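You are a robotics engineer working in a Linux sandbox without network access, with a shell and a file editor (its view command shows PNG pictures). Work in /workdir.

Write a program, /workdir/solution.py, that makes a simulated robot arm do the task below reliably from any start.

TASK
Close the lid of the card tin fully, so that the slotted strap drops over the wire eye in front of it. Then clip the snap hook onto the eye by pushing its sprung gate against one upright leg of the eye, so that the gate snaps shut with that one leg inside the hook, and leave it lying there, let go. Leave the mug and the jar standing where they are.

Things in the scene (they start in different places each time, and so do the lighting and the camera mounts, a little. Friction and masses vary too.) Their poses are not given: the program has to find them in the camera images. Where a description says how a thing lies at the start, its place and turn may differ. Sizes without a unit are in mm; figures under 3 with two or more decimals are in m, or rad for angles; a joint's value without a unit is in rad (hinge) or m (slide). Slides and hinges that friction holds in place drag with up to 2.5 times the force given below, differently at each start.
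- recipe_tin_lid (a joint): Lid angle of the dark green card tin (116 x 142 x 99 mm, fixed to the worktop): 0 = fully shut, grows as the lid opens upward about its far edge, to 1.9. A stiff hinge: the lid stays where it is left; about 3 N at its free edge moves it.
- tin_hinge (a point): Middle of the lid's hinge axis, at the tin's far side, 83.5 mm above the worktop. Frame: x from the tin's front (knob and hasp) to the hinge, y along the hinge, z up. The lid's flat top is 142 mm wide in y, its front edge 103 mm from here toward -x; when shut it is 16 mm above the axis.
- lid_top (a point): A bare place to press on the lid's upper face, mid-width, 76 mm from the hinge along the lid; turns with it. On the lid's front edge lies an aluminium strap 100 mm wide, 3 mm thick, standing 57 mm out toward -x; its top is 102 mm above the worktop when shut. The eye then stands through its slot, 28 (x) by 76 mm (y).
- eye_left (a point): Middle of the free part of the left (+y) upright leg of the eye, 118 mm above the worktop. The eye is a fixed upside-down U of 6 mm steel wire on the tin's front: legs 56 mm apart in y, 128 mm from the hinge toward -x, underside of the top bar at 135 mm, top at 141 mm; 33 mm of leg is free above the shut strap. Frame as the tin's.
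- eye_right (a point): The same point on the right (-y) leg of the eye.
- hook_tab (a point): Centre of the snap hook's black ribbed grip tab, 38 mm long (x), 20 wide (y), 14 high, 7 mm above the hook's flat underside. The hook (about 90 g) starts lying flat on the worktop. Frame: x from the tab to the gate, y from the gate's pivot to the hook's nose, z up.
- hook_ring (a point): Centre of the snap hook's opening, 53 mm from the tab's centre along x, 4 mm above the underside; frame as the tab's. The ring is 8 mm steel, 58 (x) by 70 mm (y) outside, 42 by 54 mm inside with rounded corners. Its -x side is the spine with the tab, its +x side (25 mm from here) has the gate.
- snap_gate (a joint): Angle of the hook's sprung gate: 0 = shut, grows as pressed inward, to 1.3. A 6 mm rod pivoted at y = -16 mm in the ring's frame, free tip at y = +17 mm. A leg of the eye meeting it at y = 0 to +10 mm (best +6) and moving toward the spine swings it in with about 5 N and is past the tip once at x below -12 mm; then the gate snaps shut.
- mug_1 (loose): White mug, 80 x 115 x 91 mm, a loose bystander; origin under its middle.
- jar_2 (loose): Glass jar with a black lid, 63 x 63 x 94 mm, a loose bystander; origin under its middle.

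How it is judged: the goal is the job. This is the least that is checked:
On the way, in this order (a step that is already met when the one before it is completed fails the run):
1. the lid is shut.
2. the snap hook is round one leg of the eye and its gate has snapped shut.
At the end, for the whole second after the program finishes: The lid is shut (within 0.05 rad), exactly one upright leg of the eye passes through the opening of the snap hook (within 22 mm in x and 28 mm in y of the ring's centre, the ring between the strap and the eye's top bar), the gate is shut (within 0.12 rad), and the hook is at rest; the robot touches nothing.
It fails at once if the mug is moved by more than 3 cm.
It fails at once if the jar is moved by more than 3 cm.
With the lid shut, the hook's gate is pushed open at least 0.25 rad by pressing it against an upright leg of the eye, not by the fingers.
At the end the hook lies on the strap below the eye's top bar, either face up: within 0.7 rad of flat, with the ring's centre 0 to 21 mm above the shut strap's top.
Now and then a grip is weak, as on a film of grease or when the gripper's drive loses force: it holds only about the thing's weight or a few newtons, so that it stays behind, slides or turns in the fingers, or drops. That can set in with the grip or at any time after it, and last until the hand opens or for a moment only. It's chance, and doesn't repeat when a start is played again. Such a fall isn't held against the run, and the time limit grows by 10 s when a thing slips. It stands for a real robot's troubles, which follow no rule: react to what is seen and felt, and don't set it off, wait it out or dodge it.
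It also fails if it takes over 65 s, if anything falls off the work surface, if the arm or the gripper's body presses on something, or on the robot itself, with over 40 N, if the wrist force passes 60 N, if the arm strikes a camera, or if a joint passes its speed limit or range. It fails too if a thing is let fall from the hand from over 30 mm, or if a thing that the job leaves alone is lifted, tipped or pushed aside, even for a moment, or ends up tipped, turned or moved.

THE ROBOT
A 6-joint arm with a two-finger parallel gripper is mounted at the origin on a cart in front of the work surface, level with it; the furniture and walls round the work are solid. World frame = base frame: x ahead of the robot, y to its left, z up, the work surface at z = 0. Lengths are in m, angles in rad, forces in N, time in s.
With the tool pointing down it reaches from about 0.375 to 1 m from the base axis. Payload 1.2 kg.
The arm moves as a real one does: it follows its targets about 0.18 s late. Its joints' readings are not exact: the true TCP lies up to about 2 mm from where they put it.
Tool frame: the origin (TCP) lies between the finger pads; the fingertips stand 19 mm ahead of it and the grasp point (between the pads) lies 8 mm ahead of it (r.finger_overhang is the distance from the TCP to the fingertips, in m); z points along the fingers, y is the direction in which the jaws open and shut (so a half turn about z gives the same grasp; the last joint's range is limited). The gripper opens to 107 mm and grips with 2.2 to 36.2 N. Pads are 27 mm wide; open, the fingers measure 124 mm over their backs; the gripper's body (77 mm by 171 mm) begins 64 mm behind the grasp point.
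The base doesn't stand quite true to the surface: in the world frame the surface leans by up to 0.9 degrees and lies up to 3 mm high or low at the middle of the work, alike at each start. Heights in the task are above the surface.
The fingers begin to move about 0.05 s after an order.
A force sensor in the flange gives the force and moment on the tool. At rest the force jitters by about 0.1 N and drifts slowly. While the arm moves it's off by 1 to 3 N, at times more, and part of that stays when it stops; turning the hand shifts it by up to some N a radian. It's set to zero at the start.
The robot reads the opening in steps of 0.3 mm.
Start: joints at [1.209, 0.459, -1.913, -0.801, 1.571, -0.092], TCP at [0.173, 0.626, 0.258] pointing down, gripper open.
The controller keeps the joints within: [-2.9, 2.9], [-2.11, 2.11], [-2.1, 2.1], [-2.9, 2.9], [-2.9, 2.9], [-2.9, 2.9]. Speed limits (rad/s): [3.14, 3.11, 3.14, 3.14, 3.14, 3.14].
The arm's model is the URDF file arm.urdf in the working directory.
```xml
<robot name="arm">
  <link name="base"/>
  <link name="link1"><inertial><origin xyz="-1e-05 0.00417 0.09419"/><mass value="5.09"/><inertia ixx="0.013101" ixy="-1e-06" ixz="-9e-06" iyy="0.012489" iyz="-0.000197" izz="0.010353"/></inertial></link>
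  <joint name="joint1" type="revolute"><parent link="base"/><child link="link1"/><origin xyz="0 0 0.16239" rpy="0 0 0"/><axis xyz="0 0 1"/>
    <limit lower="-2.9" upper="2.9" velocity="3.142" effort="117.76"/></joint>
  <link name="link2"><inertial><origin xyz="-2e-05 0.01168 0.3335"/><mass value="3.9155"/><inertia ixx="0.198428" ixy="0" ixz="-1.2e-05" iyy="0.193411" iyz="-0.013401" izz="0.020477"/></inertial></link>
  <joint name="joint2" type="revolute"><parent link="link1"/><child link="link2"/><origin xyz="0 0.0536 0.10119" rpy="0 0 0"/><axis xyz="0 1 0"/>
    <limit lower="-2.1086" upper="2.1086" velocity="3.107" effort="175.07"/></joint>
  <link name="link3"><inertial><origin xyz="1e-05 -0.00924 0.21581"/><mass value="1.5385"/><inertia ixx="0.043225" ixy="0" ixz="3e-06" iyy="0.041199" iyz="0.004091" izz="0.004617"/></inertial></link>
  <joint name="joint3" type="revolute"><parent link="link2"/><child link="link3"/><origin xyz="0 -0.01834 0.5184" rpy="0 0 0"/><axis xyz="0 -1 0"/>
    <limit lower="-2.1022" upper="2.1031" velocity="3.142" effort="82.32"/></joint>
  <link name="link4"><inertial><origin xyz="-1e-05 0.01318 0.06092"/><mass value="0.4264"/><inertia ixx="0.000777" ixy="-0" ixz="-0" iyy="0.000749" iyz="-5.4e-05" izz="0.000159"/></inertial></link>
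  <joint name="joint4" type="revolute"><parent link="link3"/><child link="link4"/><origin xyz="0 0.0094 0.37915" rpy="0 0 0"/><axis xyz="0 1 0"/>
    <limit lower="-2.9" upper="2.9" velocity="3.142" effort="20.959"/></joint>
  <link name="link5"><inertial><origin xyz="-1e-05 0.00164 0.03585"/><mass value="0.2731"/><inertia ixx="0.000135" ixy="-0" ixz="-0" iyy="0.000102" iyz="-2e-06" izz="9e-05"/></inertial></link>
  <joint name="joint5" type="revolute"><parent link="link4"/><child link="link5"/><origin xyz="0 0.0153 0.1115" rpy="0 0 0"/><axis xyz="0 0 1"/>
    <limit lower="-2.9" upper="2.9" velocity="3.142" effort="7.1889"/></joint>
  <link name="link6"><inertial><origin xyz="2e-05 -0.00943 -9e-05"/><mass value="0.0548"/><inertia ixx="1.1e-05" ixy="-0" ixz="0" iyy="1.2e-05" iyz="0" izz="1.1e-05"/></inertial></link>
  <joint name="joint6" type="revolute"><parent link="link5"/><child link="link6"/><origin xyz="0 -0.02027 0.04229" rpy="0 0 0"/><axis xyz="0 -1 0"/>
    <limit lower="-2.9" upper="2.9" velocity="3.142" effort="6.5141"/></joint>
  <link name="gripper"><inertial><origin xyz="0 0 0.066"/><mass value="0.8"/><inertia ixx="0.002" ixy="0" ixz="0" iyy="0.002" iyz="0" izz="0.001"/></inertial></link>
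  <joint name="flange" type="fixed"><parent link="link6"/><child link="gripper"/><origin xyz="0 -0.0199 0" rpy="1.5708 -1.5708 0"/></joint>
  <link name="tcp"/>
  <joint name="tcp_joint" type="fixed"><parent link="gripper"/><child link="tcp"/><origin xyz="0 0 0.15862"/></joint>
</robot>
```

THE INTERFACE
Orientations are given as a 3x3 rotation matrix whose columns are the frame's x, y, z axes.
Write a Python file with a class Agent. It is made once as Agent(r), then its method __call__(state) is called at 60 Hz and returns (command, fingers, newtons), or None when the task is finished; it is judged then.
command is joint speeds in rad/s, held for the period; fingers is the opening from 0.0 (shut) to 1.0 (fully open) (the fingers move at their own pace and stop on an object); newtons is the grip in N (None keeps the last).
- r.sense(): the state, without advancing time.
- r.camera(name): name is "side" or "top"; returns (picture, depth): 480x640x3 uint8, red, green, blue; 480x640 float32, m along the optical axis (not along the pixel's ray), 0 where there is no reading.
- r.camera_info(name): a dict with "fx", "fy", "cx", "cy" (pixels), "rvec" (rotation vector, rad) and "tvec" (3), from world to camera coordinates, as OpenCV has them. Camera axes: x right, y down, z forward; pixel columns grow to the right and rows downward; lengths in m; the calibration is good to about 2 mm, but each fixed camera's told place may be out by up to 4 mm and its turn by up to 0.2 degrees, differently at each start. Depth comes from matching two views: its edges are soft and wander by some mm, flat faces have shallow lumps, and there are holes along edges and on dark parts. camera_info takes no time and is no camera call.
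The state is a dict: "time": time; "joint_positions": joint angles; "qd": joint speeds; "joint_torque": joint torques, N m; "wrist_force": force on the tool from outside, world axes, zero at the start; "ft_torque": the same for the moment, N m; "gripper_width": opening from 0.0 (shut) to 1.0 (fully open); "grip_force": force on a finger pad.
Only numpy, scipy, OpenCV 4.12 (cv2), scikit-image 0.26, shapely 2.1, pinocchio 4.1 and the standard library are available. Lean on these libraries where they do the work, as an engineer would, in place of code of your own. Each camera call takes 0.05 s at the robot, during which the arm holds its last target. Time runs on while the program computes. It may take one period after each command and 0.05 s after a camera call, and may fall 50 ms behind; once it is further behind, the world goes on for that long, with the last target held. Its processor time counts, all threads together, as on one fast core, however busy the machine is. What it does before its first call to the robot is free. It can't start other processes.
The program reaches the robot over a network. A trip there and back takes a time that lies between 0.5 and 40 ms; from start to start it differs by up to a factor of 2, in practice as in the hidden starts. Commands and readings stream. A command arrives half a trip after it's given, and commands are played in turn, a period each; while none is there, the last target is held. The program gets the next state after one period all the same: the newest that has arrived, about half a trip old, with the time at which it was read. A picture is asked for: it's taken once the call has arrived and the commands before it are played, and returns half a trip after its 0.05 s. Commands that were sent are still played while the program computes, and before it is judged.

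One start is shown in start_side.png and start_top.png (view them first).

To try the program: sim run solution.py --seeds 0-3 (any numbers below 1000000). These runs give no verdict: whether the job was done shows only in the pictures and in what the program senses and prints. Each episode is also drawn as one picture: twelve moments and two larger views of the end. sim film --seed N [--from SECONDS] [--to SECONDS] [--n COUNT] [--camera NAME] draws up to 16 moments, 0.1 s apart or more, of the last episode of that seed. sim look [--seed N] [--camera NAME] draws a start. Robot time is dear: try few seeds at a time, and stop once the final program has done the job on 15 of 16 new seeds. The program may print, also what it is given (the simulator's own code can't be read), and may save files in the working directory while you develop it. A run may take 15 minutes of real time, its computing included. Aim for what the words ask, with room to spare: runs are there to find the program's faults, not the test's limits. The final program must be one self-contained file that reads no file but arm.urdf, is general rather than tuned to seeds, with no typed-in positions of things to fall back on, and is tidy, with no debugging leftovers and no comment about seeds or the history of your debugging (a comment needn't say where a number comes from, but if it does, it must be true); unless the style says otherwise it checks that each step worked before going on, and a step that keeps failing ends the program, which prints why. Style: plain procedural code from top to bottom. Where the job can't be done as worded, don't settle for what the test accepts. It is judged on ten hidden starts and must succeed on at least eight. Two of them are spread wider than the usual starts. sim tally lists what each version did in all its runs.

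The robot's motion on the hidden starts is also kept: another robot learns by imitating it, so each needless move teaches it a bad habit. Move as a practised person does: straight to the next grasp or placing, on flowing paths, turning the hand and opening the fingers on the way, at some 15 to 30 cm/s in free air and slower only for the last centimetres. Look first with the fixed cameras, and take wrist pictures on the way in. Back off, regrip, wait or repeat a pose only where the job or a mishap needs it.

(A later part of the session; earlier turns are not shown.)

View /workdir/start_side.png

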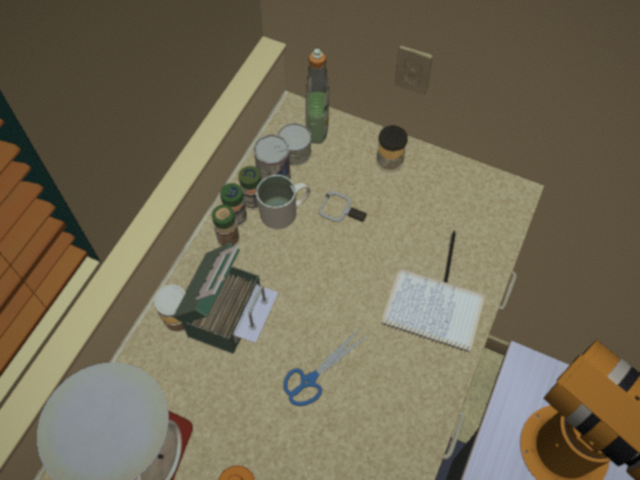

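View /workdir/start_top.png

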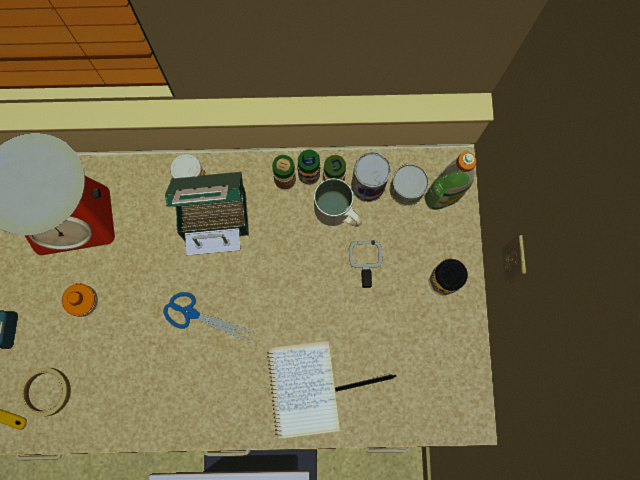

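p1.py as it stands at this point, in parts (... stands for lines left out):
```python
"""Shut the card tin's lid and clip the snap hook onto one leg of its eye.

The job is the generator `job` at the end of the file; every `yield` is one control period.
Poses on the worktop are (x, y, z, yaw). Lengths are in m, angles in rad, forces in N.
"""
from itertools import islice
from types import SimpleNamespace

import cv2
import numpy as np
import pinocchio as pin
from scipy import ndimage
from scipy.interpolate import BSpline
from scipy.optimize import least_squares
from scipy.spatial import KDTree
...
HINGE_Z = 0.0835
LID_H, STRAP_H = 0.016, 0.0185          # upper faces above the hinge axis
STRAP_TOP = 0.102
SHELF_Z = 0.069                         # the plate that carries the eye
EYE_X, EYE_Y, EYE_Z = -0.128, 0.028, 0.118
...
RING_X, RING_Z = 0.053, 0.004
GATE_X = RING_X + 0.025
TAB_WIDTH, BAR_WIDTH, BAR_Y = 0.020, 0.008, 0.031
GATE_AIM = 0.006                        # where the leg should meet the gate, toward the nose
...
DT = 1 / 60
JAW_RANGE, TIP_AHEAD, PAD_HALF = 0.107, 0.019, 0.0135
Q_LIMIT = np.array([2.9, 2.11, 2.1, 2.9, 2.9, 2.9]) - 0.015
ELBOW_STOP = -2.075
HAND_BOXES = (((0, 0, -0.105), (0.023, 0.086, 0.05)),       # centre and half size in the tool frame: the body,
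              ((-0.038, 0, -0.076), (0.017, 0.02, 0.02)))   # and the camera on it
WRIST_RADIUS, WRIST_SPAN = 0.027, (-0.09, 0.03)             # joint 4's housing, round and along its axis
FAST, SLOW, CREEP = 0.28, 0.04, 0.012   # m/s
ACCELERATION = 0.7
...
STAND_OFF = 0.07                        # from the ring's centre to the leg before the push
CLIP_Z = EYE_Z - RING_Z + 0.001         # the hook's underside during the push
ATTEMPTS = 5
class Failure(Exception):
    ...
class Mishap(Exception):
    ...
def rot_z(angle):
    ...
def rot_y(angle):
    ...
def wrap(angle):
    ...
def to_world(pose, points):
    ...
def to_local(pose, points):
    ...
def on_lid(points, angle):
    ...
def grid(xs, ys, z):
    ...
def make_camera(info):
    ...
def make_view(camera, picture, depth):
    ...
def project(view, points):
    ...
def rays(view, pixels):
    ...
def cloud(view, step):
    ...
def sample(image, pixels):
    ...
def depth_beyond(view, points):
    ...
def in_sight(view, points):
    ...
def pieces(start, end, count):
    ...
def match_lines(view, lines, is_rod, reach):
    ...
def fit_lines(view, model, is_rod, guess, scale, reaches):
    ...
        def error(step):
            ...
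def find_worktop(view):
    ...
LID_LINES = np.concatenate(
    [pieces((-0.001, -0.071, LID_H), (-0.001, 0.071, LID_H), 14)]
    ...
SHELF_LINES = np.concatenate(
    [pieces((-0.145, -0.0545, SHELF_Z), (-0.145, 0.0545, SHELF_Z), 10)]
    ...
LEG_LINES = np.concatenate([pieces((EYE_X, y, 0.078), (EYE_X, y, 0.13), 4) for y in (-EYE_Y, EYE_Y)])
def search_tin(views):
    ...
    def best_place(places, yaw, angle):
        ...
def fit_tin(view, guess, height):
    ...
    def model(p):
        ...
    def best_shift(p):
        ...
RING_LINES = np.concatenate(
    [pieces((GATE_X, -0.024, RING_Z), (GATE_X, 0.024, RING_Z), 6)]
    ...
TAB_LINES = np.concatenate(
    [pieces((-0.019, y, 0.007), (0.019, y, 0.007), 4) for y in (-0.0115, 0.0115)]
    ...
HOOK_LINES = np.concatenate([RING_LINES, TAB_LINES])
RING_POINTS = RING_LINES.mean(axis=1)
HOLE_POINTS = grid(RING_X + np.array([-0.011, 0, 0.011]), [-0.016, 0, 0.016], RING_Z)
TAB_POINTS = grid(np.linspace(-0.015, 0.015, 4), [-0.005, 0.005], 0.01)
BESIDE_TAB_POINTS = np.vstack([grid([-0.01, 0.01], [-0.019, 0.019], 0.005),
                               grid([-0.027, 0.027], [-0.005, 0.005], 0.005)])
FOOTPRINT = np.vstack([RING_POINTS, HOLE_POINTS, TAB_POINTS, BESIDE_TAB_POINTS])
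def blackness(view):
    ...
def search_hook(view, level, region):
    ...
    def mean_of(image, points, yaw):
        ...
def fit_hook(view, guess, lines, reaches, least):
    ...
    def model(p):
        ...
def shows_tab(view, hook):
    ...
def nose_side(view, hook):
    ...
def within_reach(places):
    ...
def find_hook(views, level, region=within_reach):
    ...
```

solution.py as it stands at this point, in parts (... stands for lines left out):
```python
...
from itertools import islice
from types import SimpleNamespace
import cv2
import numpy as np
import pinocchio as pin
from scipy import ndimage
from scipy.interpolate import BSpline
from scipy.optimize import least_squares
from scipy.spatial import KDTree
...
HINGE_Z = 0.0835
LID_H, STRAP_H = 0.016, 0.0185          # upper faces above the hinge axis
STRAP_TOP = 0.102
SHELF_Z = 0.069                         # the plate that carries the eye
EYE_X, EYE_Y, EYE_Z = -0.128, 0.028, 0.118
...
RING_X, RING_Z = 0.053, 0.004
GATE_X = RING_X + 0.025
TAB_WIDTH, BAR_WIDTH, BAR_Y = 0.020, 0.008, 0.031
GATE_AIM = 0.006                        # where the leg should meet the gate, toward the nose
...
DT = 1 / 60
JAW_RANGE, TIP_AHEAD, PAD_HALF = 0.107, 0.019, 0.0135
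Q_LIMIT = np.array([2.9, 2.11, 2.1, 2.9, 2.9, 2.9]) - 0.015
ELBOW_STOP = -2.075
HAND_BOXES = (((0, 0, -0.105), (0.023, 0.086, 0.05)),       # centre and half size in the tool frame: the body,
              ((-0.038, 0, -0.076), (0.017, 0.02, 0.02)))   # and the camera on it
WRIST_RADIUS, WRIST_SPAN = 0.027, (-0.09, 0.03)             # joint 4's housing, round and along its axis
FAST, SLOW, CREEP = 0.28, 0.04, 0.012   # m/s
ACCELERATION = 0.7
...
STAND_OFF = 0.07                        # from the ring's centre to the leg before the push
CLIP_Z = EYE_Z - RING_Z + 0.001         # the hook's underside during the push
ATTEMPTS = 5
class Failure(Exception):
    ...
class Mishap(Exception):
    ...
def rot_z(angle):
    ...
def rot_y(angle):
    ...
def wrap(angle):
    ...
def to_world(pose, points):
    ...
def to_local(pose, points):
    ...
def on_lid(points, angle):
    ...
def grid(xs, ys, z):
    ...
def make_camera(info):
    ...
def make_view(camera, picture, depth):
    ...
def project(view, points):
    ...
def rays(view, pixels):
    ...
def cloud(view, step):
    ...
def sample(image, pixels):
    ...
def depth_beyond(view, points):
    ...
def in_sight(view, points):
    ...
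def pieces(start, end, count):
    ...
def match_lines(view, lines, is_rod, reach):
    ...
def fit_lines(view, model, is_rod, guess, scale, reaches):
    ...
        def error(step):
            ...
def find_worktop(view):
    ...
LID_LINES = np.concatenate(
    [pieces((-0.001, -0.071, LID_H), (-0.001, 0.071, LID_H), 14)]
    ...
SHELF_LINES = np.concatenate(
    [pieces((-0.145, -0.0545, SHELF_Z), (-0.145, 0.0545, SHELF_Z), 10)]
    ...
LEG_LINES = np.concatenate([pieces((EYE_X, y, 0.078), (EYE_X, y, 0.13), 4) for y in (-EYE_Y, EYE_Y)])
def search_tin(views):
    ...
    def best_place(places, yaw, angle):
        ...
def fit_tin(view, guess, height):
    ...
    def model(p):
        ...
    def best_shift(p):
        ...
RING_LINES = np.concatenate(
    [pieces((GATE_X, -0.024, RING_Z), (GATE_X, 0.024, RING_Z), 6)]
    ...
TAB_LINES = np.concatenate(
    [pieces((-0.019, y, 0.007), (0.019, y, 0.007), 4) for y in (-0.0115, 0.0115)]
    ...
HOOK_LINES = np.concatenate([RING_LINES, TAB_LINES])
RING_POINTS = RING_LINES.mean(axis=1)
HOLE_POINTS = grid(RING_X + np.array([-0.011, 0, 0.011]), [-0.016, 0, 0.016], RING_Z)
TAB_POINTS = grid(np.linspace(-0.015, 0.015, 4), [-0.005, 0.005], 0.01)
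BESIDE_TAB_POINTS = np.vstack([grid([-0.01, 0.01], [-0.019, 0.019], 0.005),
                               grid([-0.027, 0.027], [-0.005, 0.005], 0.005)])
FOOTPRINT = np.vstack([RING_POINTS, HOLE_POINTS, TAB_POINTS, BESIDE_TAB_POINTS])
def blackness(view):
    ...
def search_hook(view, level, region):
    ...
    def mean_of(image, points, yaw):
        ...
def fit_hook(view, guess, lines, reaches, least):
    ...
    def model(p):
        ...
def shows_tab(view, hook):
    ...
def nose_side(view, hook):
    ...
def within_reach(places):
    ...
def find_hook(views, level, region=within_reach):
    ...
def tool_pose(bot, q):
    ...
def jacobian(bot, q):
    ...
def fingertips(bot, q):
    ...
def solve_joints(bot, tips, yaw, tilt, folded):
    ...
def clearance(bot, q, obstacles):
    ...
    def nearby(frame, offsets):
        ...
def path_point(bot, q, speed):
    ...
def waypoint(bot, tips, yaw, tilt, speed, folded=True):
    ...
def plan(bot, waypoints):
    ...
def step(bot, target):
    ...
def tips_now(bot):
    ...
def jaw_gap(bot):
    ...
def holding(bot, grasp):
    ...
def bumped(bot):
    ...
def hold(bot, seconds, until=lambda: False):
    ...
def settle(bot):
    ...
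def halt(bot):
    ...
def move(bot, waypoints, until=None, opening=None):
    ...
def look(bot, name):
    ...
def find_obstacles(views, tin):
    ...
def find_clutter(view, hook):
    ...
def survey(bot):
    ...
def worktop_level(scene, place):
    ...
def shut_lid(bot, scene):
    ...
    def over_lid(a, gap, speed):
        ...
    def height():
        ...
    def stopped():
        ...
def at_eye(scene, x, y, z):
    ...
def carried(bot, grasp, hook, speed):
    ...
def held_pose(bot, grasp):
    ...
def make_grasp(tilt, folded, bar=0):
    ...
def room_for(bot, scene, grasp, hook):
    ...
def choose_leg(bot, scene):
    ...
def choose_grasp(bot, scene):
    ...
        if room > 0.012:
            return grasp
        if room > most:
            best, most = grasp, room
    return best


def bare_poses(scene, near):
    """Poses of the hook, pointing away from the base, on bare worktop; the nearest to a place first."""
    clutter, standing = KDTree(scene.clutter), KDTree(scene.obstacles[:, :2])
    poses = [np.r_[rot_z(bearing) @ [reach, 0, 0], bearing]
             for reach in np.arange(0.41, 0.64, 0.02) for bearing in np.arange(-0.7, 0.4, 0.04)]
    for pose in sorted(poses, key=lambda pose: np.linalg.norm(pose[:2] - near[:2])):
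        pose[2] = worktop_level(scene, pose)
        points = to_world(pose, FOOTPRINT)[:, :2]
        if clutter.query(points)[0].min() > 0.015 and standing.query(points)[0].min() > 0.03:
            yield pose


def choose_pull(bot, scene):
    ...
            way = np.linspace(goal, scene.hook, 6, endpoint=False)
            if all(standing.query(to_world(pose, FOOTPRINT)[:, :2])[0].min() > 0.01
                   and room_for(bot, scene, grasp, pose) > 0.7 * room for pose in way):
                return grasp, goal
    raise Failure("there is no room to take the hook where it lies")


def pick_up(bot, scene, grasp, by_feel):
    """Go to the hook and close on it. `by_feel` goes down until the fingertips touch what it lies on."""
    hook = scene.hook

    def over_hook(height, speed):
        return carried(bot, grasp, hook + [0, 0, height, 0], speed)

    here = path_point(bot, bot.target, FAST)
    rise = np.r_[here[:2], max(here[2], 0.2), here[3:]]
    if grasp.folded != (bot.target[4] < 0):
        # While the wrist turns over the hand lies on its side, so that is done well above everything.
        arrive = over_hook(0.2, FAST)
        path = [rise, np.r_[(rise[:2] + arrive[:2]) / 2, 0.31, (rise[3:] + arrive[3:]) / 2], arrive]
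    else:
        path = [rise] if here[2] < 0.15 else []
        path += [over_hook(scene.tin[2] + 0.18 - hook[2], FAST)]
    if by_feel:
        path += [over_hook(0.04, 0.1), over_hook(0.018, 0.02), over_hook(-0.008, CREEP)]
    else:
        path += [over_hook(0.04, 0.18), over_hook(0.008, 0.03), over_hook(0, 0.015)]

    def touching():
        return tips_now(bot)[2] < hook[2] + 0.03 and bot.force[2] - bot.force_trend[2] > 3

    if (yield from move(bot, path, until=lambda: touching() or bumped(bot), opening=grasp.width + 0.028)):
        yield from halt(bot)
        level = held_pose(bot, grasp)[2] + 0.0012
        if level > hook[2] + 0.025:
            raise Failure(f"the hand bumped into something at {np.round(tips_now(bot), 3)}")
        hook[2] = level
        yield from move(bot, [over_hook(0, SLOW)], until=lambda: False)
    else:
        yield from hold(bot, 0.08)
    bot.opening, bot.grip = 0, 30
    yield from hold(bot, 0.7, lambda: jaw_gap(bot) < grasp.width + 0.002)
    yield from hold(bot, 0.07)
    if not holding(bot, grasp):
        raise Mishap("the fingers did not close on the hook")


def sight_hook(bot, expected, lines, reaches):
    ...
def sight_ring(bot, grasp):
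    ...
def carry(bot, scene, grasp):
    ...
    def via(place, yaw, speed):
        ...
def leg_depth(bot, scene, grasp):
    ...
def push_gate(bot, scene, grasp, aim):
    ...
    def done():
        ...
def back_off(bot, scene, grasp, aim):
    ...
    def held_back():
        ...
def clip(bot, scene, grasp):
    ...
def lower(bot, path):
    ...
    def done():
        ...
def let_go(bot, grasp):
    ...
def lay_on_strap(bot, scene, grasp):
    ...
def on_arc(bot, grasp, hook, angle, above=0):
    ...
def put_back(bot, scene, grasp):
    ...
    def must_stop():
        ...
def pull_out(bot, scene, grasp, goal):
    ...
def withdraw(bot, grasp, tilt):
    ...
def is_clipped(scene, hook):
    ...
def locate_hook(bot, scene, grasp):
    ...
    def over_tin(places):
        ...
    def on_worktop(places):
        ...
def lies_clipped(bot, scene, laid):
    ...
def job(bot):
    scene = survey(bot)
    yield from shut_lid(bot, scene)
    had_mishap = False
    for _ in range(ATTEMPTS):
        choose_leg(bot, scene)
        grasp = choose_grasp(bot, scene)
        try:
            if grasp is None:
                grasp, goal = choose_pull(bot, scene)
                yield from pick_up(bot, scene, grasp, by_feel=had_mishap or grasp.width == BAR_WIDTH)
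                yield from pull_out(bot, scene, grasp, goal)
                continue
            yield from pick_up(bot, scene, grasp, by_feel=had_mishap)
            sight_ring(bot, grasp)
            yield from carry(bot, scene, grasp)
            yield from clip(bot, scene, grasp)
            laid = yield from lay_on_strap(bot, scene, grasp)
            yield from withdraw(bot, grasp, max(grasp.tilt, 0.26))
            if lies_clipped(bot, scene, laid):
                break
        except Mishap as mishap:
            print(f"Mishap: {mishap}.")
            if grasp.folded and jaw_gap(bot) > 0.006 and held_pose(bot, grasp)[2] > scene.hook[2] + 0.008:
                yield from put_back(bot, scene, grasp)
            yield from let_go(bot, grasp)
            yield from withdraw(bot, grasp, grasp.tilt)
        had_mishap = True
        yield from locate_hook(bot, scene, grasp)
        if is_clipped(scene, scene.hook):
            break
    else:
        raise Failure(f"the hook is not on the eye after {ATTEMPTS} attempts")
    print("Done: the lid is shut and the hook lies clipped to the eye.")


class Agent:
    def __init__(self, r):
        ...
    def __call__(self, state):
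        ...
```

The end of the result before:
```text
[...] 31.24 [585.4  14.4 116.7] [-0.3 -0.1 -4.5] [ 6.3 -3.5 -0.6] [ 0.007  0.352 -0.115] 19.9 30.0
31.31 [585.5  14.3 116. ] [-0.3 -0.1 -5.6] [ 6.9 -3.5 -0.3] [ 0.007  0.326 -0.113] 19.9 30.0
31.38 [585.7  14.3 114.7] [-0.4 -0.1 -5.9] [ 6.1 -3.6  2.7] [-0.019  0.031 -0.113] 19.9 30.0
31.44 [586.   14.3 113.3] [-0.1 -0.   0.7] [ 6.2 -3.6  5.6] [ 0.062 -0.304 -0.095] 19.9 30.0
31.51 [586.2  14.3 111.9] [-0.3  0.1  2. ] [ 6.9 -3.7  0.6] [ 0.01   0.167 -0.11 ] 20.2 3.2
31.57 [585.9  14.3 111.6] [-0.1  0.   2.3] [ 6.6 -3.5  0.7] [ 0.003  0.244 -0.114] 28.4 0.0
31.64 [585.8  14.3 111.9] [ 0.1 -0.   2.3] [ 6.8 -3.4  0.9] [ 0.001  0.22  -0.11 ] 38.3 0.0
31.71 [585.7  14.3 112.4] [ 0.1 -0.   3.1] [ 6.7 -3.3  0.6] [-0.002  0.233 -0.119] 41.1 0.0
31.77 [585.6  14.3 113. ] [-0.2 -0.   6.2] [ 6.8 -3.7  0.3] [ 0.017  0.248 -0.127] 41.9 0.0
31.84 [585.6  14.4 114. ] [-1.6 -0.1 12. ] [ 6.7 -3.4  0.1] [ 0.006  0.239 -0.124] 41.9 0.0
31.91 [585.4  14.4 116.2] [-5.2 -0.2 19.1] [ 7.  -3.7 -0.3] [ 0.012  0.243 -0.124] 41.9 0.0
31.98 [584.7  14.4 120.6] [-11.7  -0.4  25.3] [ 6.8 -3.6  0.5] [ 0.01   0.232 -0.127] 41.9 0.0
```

```bash
cd /workdir && sim run solution.py --seeds 200-203
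```

```text
seed 200: ran (18.68 s, 0.68 s of it while the program computed)
  peaks (forces smoothed over 0.04 s; joint_speed as a share of its limit): {'wrist_N': 24.63, 'joint_speed': 0.62}
  printed:
    Done: the lid is shut and the hook lies clipped to the eye.
seed 201: ran (18.08 s, 0.41 s of it while the program computed)
  peaks (forces smoothed over 0.04 s; joint_speed as a share of its limit): {'wrist_N': 23.66, 'joint_speed': 0.64}
  printed:
    Done: the lid is shut and the hook lies clipped to the eye.
seed 202: ran (24.25 s, 0.36 s of it while the program computed)
  peaks (forces smoothed over 0.04 s; joint_speed as a share of its limit): {'wrist_N': 26.93, 'joint_speed': 0.64}
  printed:
    Done: the lid is shut and the hook lies clipped to the eye.
seed 203: ran (7.72 s, 0.66 s of it while the program computed)
  peaks (forces smoothed over 0.04 s; joint_speed as a share of its limit): {'wrist_N': 20.28, 'joint_speed': 0.16}
  printed:
    Stopped: there is no room to take the hook where it lies.
seed 200 drawn, picture: /workdir/pics/film_63_200.png
seed 201 drawn, picture: /workdir/pics/film_63_201.png
seed 202 drawn, picture: /workdir/pics/film_63_202.png
seed 203 drawn, picture: /workdir/pics/film_63_203.png
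4 run
```

View /workdir/pics/film_63_203.png

```bash
cd /workdir && cat cap.py g4.py; cat > ends.py <<'E'
import sys,glob,cv2,numpy as np,os
out=[]
for s in sys.argv[1:]:
    f=max(glob.glob(f'pics/film_*_{s}.png'),key=os.path.getmtime)
    im=cv2.imread(f)[675:,600:]
    c=cv2.resize(im[210:345,170:330],None,fx=3,fy=3,interpolation=cv2.INTER_CUBIC)
    cv2.putText(c,s,(5,25),0,0.9,(0,0,255),2); out.append(c)
while len(out)%3: out.append(0*out[0])
cv2.imwrite('ends.png',np.vstack([np.hstack(out[i:i+3]) for i in range(0,len(out),3)]))
E
python3 ends.py 200 201 202
```

View /workdir/ends.png

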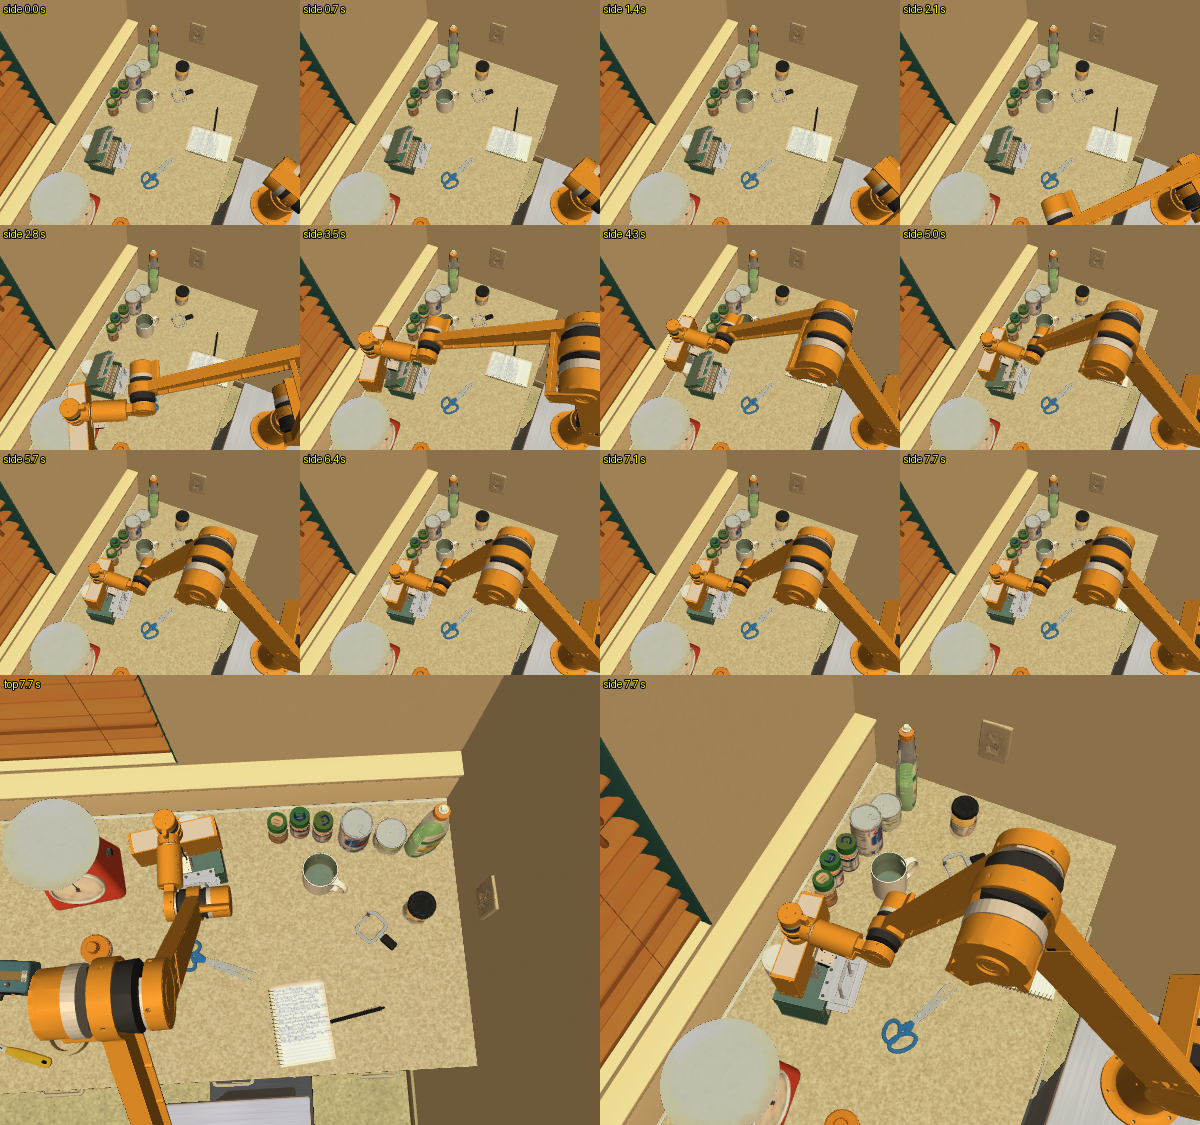

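```text
import numpy as np, pickle, time, os
class Agent:
    def __init__(s,r):
        s.r=r
    def __call__(s,st):
        r=s.r
        d={'state':st}
        for n in ('top','side'):
            d[n]=[r.camera(n) for i in range(1)]; d[n+'_info']=r.camera_info(n)
        k='t%d'%(abs(d['top_info']['tvec'][0])*1e7)
        pickle.dump(d,open('data/%s.pkl'%k,'wb'))
        print(k)
        return None
exec(open('p1.py').read()+open('p2.py').read()+open('dbg.py').read())
from u import load
import time
D=debug
for i in (104,106,108,110,111,112,117,120,121,125,129,132,136,138,140,145,*range(12)):
    e=load(i);bot=Agent(None).bot;bot.r=SimpleNamespace(camera=lambda n:e[n][0]);bot.cameras={n:make_camera(e[n+'_info']) for n in('top','side')}
    bot.state=dict(e['state']);bot.target=bot.state['joint_positions'].copy()
    debug=lambda *a:a[0]=='survey' and print(i,a[1],round(a[2],2),np.round(a[3],2),a[4],end=' ')
    sc=survey(bot);out={}
    def run(name,g):
        Q=[]
        try:
            o=next(g)
            while 1:
                q=bot.target;tip=fingertips(bot,q);Q.append(q)
                o=g.send(dict(bot.state,joint_positions=q,gripper_width=max(o[1],W/.107),wrist_force=np.array([0,0,40. if name=='lid' and tip[2]<.1005 else 0])))
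        except (StopIteration,Mishap): pass
        bot.force=bot.force_trend=np.zeros(3)
        out[name]=(round(len(Q)/60,1),int(1e3*min(clearance(bot,q,sc.obstacles) for q in Q[::4])))
    W=0;run('lid',shut_lid(bot,sc));choose_leg(bot,sc);g=choose_grasp(bot,sc)
    try:
      if g is None:
        t=time.time();g,goal=choose_pull(bot,sc);W=g.width;print('\n     PULL',g.tilt,g.point[1],goal,round(time.time()-t,2),end=' ')
        run('pick0',pick_up(bot,sc,g,False));run('pull',pull_out(bot,sc,g,goal));g=choose_grasp(bot,sc)
      W=.02;run('pick',pick_up(bot,sc,g,False));run('carry',carry(bot,sc,g));print(g.tilt,out)
    except Failure as f: print('FAIL',f)
```

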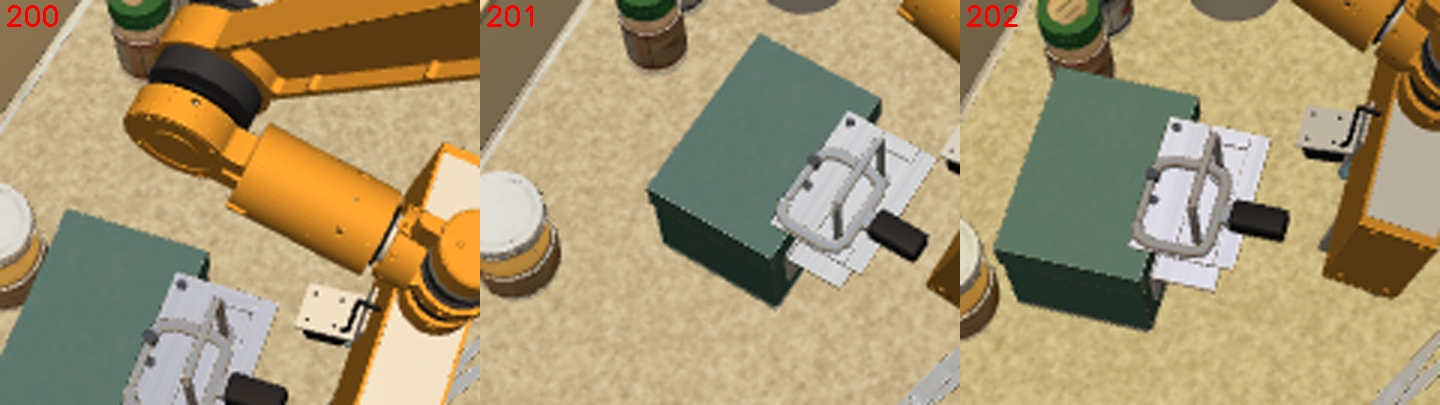

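```bash
cd /workdir && cat u.py; sim run cap.py --seeds 203 > log.txt; cat log.txt; awk '/^seed/{s=$2; sub(":","",s)} /^ +t[0-9]+$/{print "mv data/"$1".pkl data/s"s".pkl"}' log.txt | sh
cat > g5.py <<'E'
exec(open('p1.py').read()+open('p2.py').read()+open('dbg.py').read())
from u import load
import sys
def setup(i):
    e=load(i);bot=Agent(None).bot;bot.r=SimpleNamespace(camera=lambda n:e[n][0]);bot.cameras={n:make_camera(e[n+'_info']) for n in('top','side')}
    bot.state=dict(e['state']);bot.target=bot.state['joint_positions'].copy()
    return bot,survey(bot)
if __name__=='__main__':
  bot,sc=setup(203)
  for folded in (True,False):
    for bar in (0,1,-1):
        print(folded,bar,[int(1e3*room_for(bot,sc,make_grasp(t,folded,bar),sc.hook)) for t in np.arange(-0.9,0.91,0.15)])
  o=to_local(sc.hook,sc.obstacles); o=o[np.hypot(*o[:,:2].T)<0.25]
  im=np.full((800,800,3),255,np.uint8)
  for p in o: cv2.circle(im,(int(400-p[1]*1500),int(400-p[0]*1500)),2,(int(min(p[2]/.15,1)*255),0,255-int(min(p[2]/.15,1)*255)),-1)
  for p in FOOTPRINT: cv2.circle(im,(int(400-p[1]*1500),int(400-p[0]*1500)),2,(0,150,0),-1)
  cv2.imwrite('z.png',im)
E
python3 g5.py
```

View /workdir/z.png

```text
import pickle,cv2,numpy as np
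def load(i): return pickle.load(open(f'data/s{i}.pkl','rb'))
def cloud(depth,I):
    R=cv2.Rodrigues(np.array(I['rvec']))[0];t=np.array(I['tvec'])
    v,u=np.mgrid[:480,:640]
    P=np.stack([(u-I['cx'])/I['fx']*depth,(v-I['cy'])/I['fy']*depth,depth],-1)
    return (P-t)@R
seed 203: ran (1.41 s)
  peaks (forces smoothed over 0.04 s; joint_speed as a share of its limit): {'wrist_N': 0.02, 'joint_speed': 0.0}
  printed:
    t1248595
1 run
survey [0.731  0.0934 0.     0.1765] 0.8094 (np.float64(0.8773584905660378), np.float64(0.8679245283018868)) [ 0.4804 -0.3611  0.004   0.7717] 1 [-0.0013 -0.008 ]
True 0 [0, 0, 0, 0, 0, 0, 0, 0, 0, 0, 0, 10, 11]
True 1 [0, 0, 22, 30, 30, 21, 15, 4, 0, 0, 0, 0, 0]
True -1 [0, 0, 0, 0, 0, 0, 0, 0, 0, 0, 0, 0, 0]
False 0 [11, 2, 0, 0, 0, 0, 0, 0, 0, 0, 0, 0, 0]
False 1 [11, 25, 0, 0, 0, 0, 0, 0, 0, 0, 0, 0, 0]
False -1 [8, 25, 35, 26, 17, 6, 0, 0, 0, 0, 0, 0, 0]
```

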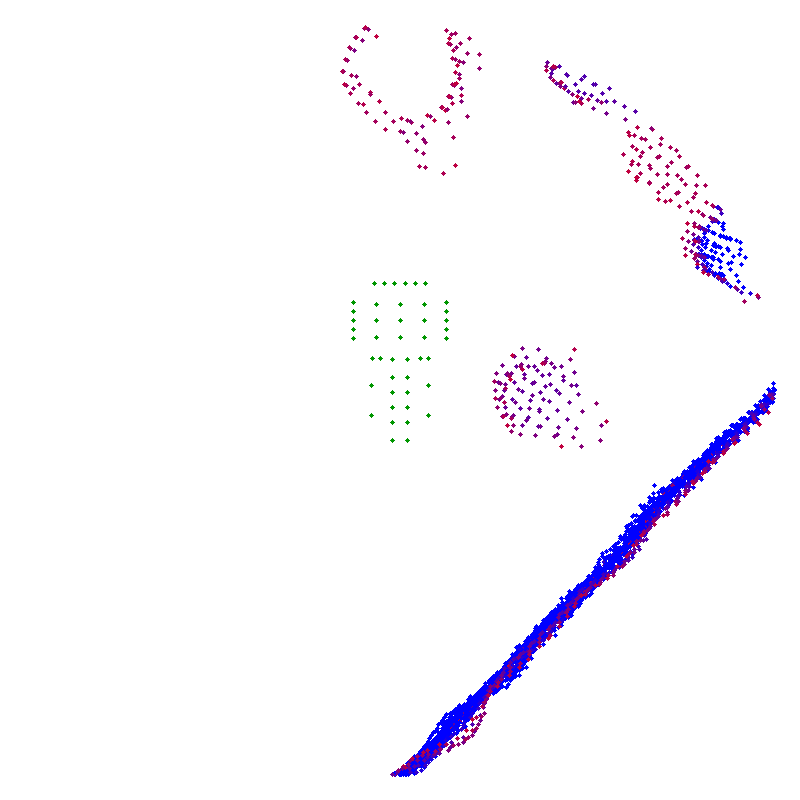

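```bash
cd /workdir && cat > mc.py <<'E'
exec(open('g5.py').read().split("if __name__")[0])
import time,copy,glob,re
debug=lambda *a:None
ids=[int(re.findall(r'\d+',f)[0]) for f in sorted(glob.glob('data/s[0-9]*.pkl'))]
S=[setup(i) for i in ids]
H=np.array([s.hook for _,s in S]); print(H.min(0),H.max(0))
print('gaps',sorted(int(1e3*KDTree(s.obstacles[:,:2]).query(to_world(s.hook,FOOTPRINT)[:,:2])[0].min()) for _,s in S))
rng=np.random.default_rng(0);res=[];T=[]
from collections import Counter
while len(res)<400:
    k=rng.integers(len(S));bot,sc=S[k];sc=copy.copy(sc)
    h=H[rng.integers(len(H))]+rng.normal(0,1,4)*[.02,.02,0,.2];sc.hook=h
    P=to_world(h,FOOTPRINT)[:,:2]
    if KDTree(sc.obstacles[:,:2]).query(P)[0].min()<0.025 or KDTree(sc.clutter).query(P)[0].min()<0.004: continue
    t=time.process_time();choose_leg(bot,sc);g=choose_grasp(bot,sc)
    if g is not None: res.append('direct');continue
    try:
        g,goal=choose_pull(bot,sc);res.append(f'pull folded={g.folded} w={g.width}')
    except Failure: res.append('FAIL');print('fail',ids[k],h)
    T.append(time.process_time()-t)
print(Counter(res),np.percentile(T,[50,90,100]))
E
python3 mc.py
```

```text
[ 0.3365 -0.4441  0.0015 -0.6997] [ 0.5698 -0.0981  0.0057  0.7717]
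gaps [31, 33, 35, 36, 36, 37, 38, 39, 40, 43, 46, 49, 53, 54, 56, 57, 63, 65, 66, 66, 70, 93, 94, 94, 96, 111, 113, 119, 154]
fail 8 [ 0.3784 -0.4203  0.0049  0.5418]
fail 121 [ 0.3869 -0.4594  0.0049  0.8225]
fail 121 [ 0.414  -0.4237  0.0049  0.7975]
fail 120 [ 0.3814 -0.4338  0.0049  0.7576]
fail 9 [ 0.4069 -0.3468  0.0015  0.5512]
fail 2 [ 0.4055 -0.4462  0.0049  1.0315]
fail 4 [ 0.39   -0.4498  0.0049  0.8813]
fail 136 [ 0.4034 -0.4646  0.0049  0.6784]
fail 6 [ 0.4834 -0.3728  0.003   0.8393]
fail 136 [ 0.3909 -0.4463  0.0049  0.9484]
Counter({'direct': 260, 'pull folded=False w=0.02': 91, 'pull folded=False w=0.008': 39, 'FAIL': 10}) [0.1911 0.2608 0.6503]
```

```bash
cd /workdir && python3 - <<'E'
s=open('p2.py').read()
a=s.index('def bare_poses');b=s.index('def pick_up')
s=s[:a]+'''def bare_poses(scene, near, turn=1):
    """Poses of the hook on bare worktop, the nearest to a given pose first.

    They are turned from that pose by the share `turn` of the way to pointing away from the base.
    """
    clutter, standing = KDTree(scene.clutter), KDTree(scene.obstacles[:, :2])
    poses = [np.r_[rot_z(bearing) @ [reach, 0, 0], near[3] + turn * wrap(bearing - near[3])]
             for reach in np.arange(0.41, 0.64, 0.02) for bearing in np.arange(-0.7, 0.4, 0.04)]
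    for pose in sorted(poses, key=lambda pose: np.linalg.norm(pose[:2] - near[:2])):
        pose[2] = worktop_level(scene, pose)
        points = to_world(pose, FOOTPRINT)[:, :2]
        if clutter.query(points)[0].min() > 0.015 and standing.query(points)[0].min() > 0.03:
            yield pose


def choose_pull(bot, scene):
    """For a hook in a tight place: any hold that has room there, and a roomy pose to move it to."""
    grasps = [make_grasp(tilt, False) for tilt in (-0.45, -0.3, -0.15, 0, -0.6, -0.75)]
    grasps += [make_grasp(tilt, folded, bar) for folded in (True, False)
               for tilt in (0, -0.15, -0.3, -0.45, -0.6, 0.15, 0.3) for bar in (1, -1)]
    rooms = [room_for(bot, scene, grasp, scene.hook) for grasp in grasps]
    standing = KDTree(scene.obstacles[:, :2])

    @cache
    def goals(turn):
        return list(islice((pose for pose in bare_poses(scene, scene.hook, turn)
                            if room_for(bot, scene, make_grasp(0.26, True), pose) > 0.025), 30))

    def is_free(grasp, goal, margin):
        return all(standing.query(to_world(pose, FOOTPRINT)[:, :2])[0].min() > 0.01
                   and room_for(bot, scene, grasp, pose) > 0.7 * margin
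                   for pose in np.linspace(scene.hook, goal, 8)[1:])

    for margin in (0.016, 0.009, 0.004):
        for grasp in (grasp for grasp, room in zip(grasps, rooms) if room > margin):
            for goal in (goal for turn in (1, 0.5, 0) for goal in goals(turn)):
                if is_free(grasp, goal, margin):
                    return grasp, goal
    raise Failure("there is no room to take the hook where it lies")


'''+s[b:]
s=s.replace('''            if grasp.folded and jaw_gap(bot) > 0.006 and held_pose(bot, grasp)[2] > scene.hook[2] + 0.008:
''','''            if not pulling and jaw_gap(bot) > 0.006 and held_pose(bot, grasp)[2] > scene.hook[2] + 0.008:
''')
s=s.replace('''        try:
            if grasp is None:
''','''        pulling = grasp is None
        try:
            if pulling:
''')
open('p2.py','w').write(s)
s=open('p1.py').read()
s=s.replace('from itertools import islice','from functools import cache\nfrom itertools import islice')
open('p1.py','w').write(s)
E
python3 --version; python3 mc.py; sed -i 's/for i in (104/for i in (203,104/' g4.py; sed -i "s/PULL',g.tilt/PULL',g.folded,g.tilt/" g4.py; python3 g4.py | cut -c1-230
```

```text
Python 3.13.15
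[ 0.3365 -0.4441  0.0015 -0.6997] [ 0.5698 -0.0981  0.0057  0.7717]
gaps [31, 33, 35, 36, 36, 37, 38, 39, 40, 43, 46, 49, 53, 54, 56, 57, 63, 65, 66, 66, 70, 93, 94, 94, 96, 111, 113, 119, 154]
fail 136 [ 0.4034 -0.4646  0.0049  0.6784]
Counter({'direct': 260, 'pull folded=False w=0.02': 90, 'pull folded=False w=0.008': 27, 'pull folded=True w=0.008': 22, 'FAIL': 1}) [0.2657 0.3448 0.9495]
203 [0.731  0.0934 0.     0.1765] 0.81 [0.88 0.87] [ 0.4804 -0.3611  0.004   0.7717] 
     PULL True -0.15 0.031 [ 0.4433 -0.2905  0.0039 -0.58  ] 0.25 0.26 {'lid': (5.1, 39), 'pick0': (3.9, 21), 'pull': (1.7, 19), 'pick': (2.7, 27), 'carry': (2.1, 75)}
104 [ 0.6645 -0.0169  0.     -0.5701] 0.63 [0.92 0.89] [ 0.4594 -0.1048  0.0021 -0.3717] 0.26 {'lid': (5.2, 52), 'pick': (3.8, 44), 'carry': (1.8, 44)}
106 [ 0.7542 -0.0307  0.     -0.0176] 1.18 [0.91 0.78] [ 0.3365 -0.3902  0.0029 -0.2688] 
     PULL False -0.6 0.0 [ 0.3901 -0.3286  0.0001 -0.7   ] 0.12 0.26 {'lid': (6.1, 40), 'pick0': (3.7, 29), 'pull': (1.2, 29), 'pick': (4.0, 39), 'carry': (2.1, 39)}
108 [ 0.6668  0.0808  0.     -0.0666] 0.72 [0.92 0.9 ] [ 0.393  -0.3789  0.0043 -0.3732] 
     PULL False -0.45 0.0 [ 0.4054 -0.3414  0.0023 -0.7   ] 0.16 0.26 {'lid': (5.0, 50), 'pick0': (3.7, 41), 'pull': (1.0, 41), 'pick': (4.0, 28), 'carry': (2.5, 28)}
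110 [0.7404 0.0271 0.     0.369 ] 0.9 [0.95 0.86] [ 0.4869 -0.407   0.0057  0.2097] 
     PULL False -0.3 0.0 [ 0.5102 -0.3343  0.0052 -0.58  ] 0.19 0.26 {'lid': (5.5, 39), 'pick0': (3.5, 22), 'pull': (1.3, 22), 'pick': (4.0, 33), 'carry': (1.9, 33)}
111 [0.7423 0.0655 0.     0.1153] 0.56 [0.86 0.88] [ 0.4416 -0.3687  0.0042 -0.3477] 0.5 {'lid': (4.9, 39), 'pick': (4.0, 9), 'carry': (2.4, 9)}
112 [ 0.7332 -0.0589  0.     -0.3267] 0.81 [0.88 0.87] [ 0.4893 -0.3761  0.0026 -0.0119] 
     PULL False -0.6 0.031 [ 0.4768 -0.3124  0.0024 -0.58  ] 0.22 0.26 {'lid': (5.6, 39), 'pick0': (3.1, 10), 'pull': (1.1, 9), 'pick': (4.0, 9), 'carry': (2.1, 54)}
117 [0.6722 0.042  0.     0.2146] 0.84 [0.88 0.86] [ 0.4843 -0.4041  0.0033  0.3747] 
     PULL False 0 0.0 [ 0.5404 -0.3239  0.0009 -0.54  ] 0.22 0.26 {'lid': (5.3, 50), 'pick0': (3.5, 14), 'pull': (1.5, 14), 'pick': (4.1, 30), 'carry': (2.1, 38)}
120 [ 0.6339 -0.0119  0.      0.204 ] 0.77 [0.92 0.92] [ 0.3694 -0.4138  0.0045 -0.2871] 
     PULL False -0.3 0.031 [ 0.4054 -0.3414  0.0001 -0.7   ] 0.18 0.26 {'lid': (5.7, 56), 'pick0': (3.3, 30), 'pull': (1.1, 30), 'pick': (4.0, 25), 'carry': (1.9, 25)}
121 [0.7295 0.0161 0.     0.0708] 0.73 [0.86 0.9 ] [ 0.5464 -0.3023  0.0029 -0.4487] 0.26 {'lid': (5.2, 39), 'pick': (3.8, 30), 'carry': (2.0, 30)}
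125 [ 0.7425  0.0293  0.     -0.2547] 0.48 [0.9  0.92] [ 0.4374 -0.3167  0.0028 -0.2961] 0.26 {'lid': (4.9, 39), 'pick': (3.9, 27), 'carry': (2.4, 27)}
129 [ 0.7344 -0.0039  0.      0.1866] 0.83 [0.95 0.86] [ 0.4005 -0.4268  0.0045  0.0638] 
     PULL False -0.45 0.0 [ 0.4054 -0.3414  0.0042 -0.7   ] 0.21 0.26 {'lid': (5.4, 39), 'pick0': (3.6, 20), 'pull': (1.3, 20), 'pick': (4.0, 28), 'carry': (2.0, 28)}
132 [0.6796 0.0824 0.     0.2556] 0.88 [0.89 0.85] [ 0.4964 -0.3595  0.003   0.7706] 
     PULL False -0.45 0.0 [ 0.4768 -0.3124  0.0018 -0.58  ] 0.19 0.26 {'lid': (5.2, 47), 'pick0': (3.5, 27), 'pull': (1.6, 14), 'pick': (4.0, 44), 'carry': (2.1, 52)}
136 [ 0.7444 -0.0372  0.     -0.3201] 0.91 [0.84 0.86] [ 0.4549 -0.2257  0.0015  0.3209] 0.26 {'lid': (5.7, 39), 'pick': (3.9, 39), 'carry': (1.9, 95)}
138 [0.74   0.0426 0.     0.2496] 0.85 [0.89 0.81] [ 0.5335 -0.263   0.0032  0.1072] 0.26 {'lid': (5.3, 39), 'pick': (3.9, 39), 'carry': (1.8, 74)}
140 [0.7453 0.0153 0.     0.093 ] 0.89 [0.86 0.86] [ 0.3999 -0.4441  0.0049  0.7496] 
     PULL True -0.6 0.031 [ 0.3713 -0.2882  0.0042  0.0448] 0.65 0.26 {'lid': (5.5, 39), 'pick0': (4.0, 33), 'pull': (1.4, 19), 'pick': (2.7, 19), 'carry': (2.0, 34)}
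145 [ 0.6748  0.1003  0.     -0.4132] 0.85 [0.91 0.85] [ 0.5016 -0.3527  0.0039  0.7475] 
     PULL False -0.6 0.0 [ 0.5287 -0.2619  0.0023 -0.46  ] 0.32 0.26 {'lid': (5.1, 46), 'pick0': (3.6, 20), 'pull': (1.6, 17), 'pick': (4.0, 17), 'carry': (2.6, 74)}
0 [ 0.7411  0.0004  0.     -0.0736] 0.53 [0.88 0.92] [ 0.546  -0.167   0.0021  0.2797] 0.26 {'lid': (5.0, 39), 'pick': (3.8, 39), 'carry': (1.6, 48)}
1 [0.7166 0.1339 0.     0.3632] 0.59 [0.96 0.92] [ 0.5173 -0.2816  0.0042  0.0998] 0.26 {'lid': (4.8, 36), 'pick': (3.9, 39), 'carry': (2.1, 49)}
2 [ 0.7419  0.019   0.     -0.2612] 0.52 [0.92 0.91] [ 0.4237 -0.3107  0.0015  0.5332] 0 {'lid': (5.0, 39), 'pick': (3.9, 20), 'carry': (2.3, 20)}
3 [ 0.6521 -0.0343  0.     -0.217 ] 0.58 [0.94 0.92] [ 0.4868 -0.2933  0.0032  0.4621] 0.26 {'lid': (5.4, 54), 'pick': (3.8, 15), 'carry': (2.1, 15)}
4 [0.7084 0.1172 0.     0.0046] 0.92 [0.89 0.86] [ 0.4138 -0.2804  0.0037  0.5077] 0.26 {'lid': (5.2, 39), 'pick': (4.0, 24), 'carry': (2.3, 24)}
5 [ 0.7067  0.1265  0.     -0.1712] 0.66 [0.92 0.92] [ 0.4697 -0.2009  0.0031  0.487 ] 0.26 {'lid': (4.8, 39), 'pick': (3.9, 39), 'carry': (2.2, 100)}
6 [0.7466 0.0401 0.     0.3096] 0.46 [0.93 0.9 ] [ 0.4629 -0.2024  0.0016 -0.6997] 0.26 {'lid': (4.9, 39), 'pick': (3.8, 39), 'carry': (1.6, 100)}
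7 [0.6983 0.1361 0.     0.3901] 0.7 [0.9  0.92] [ 0.5204 -0.1897  0.0028  0.1437] 0.26 {'lid': (4.8, 39), 'pick': (3.9, 39), 'carry': (1.8, 95)}
8 [ 0.7288  0.0233  0.     -0.1619] 0.49 [0.9  0.92] [ 0.5332 -0.2102  0.0024 -0.5093] 0.26 {'lid': (4.9, 39), 'pick': (3.8, 39), 'carry': (1.9, 76)}
9 [ 0.6239 -0.0619  0.      0.0491] 0.83 [0.93 0.91] [ 0.4292 -0.1928  0.0017 -0.285 ] 0.38 {'lid': (5.9, 58), 'pick': (3.7, 16), 'carry': (1.5, 16)}
10 [ 0.7113  0.071   0.     -0.391 ] 0.44 [0.92 0.89] [ 0.5698 -0.0981  0.0015 -0.0714] 0.26 {'lid': (4.7, 39), 'pick': (3.8, 39), 'carry': (1.9, 55)}
11 [ 0.6837 -0.0906  0.     -0.194 ] 0.86 [0.85 0.92] [ 0.4322 -0.3223  0.0028 -0.4767] 0.26 {'lid': (5.7, 47), 'pick': (3.8, 33), 'carry': (1.9, 33)}
```

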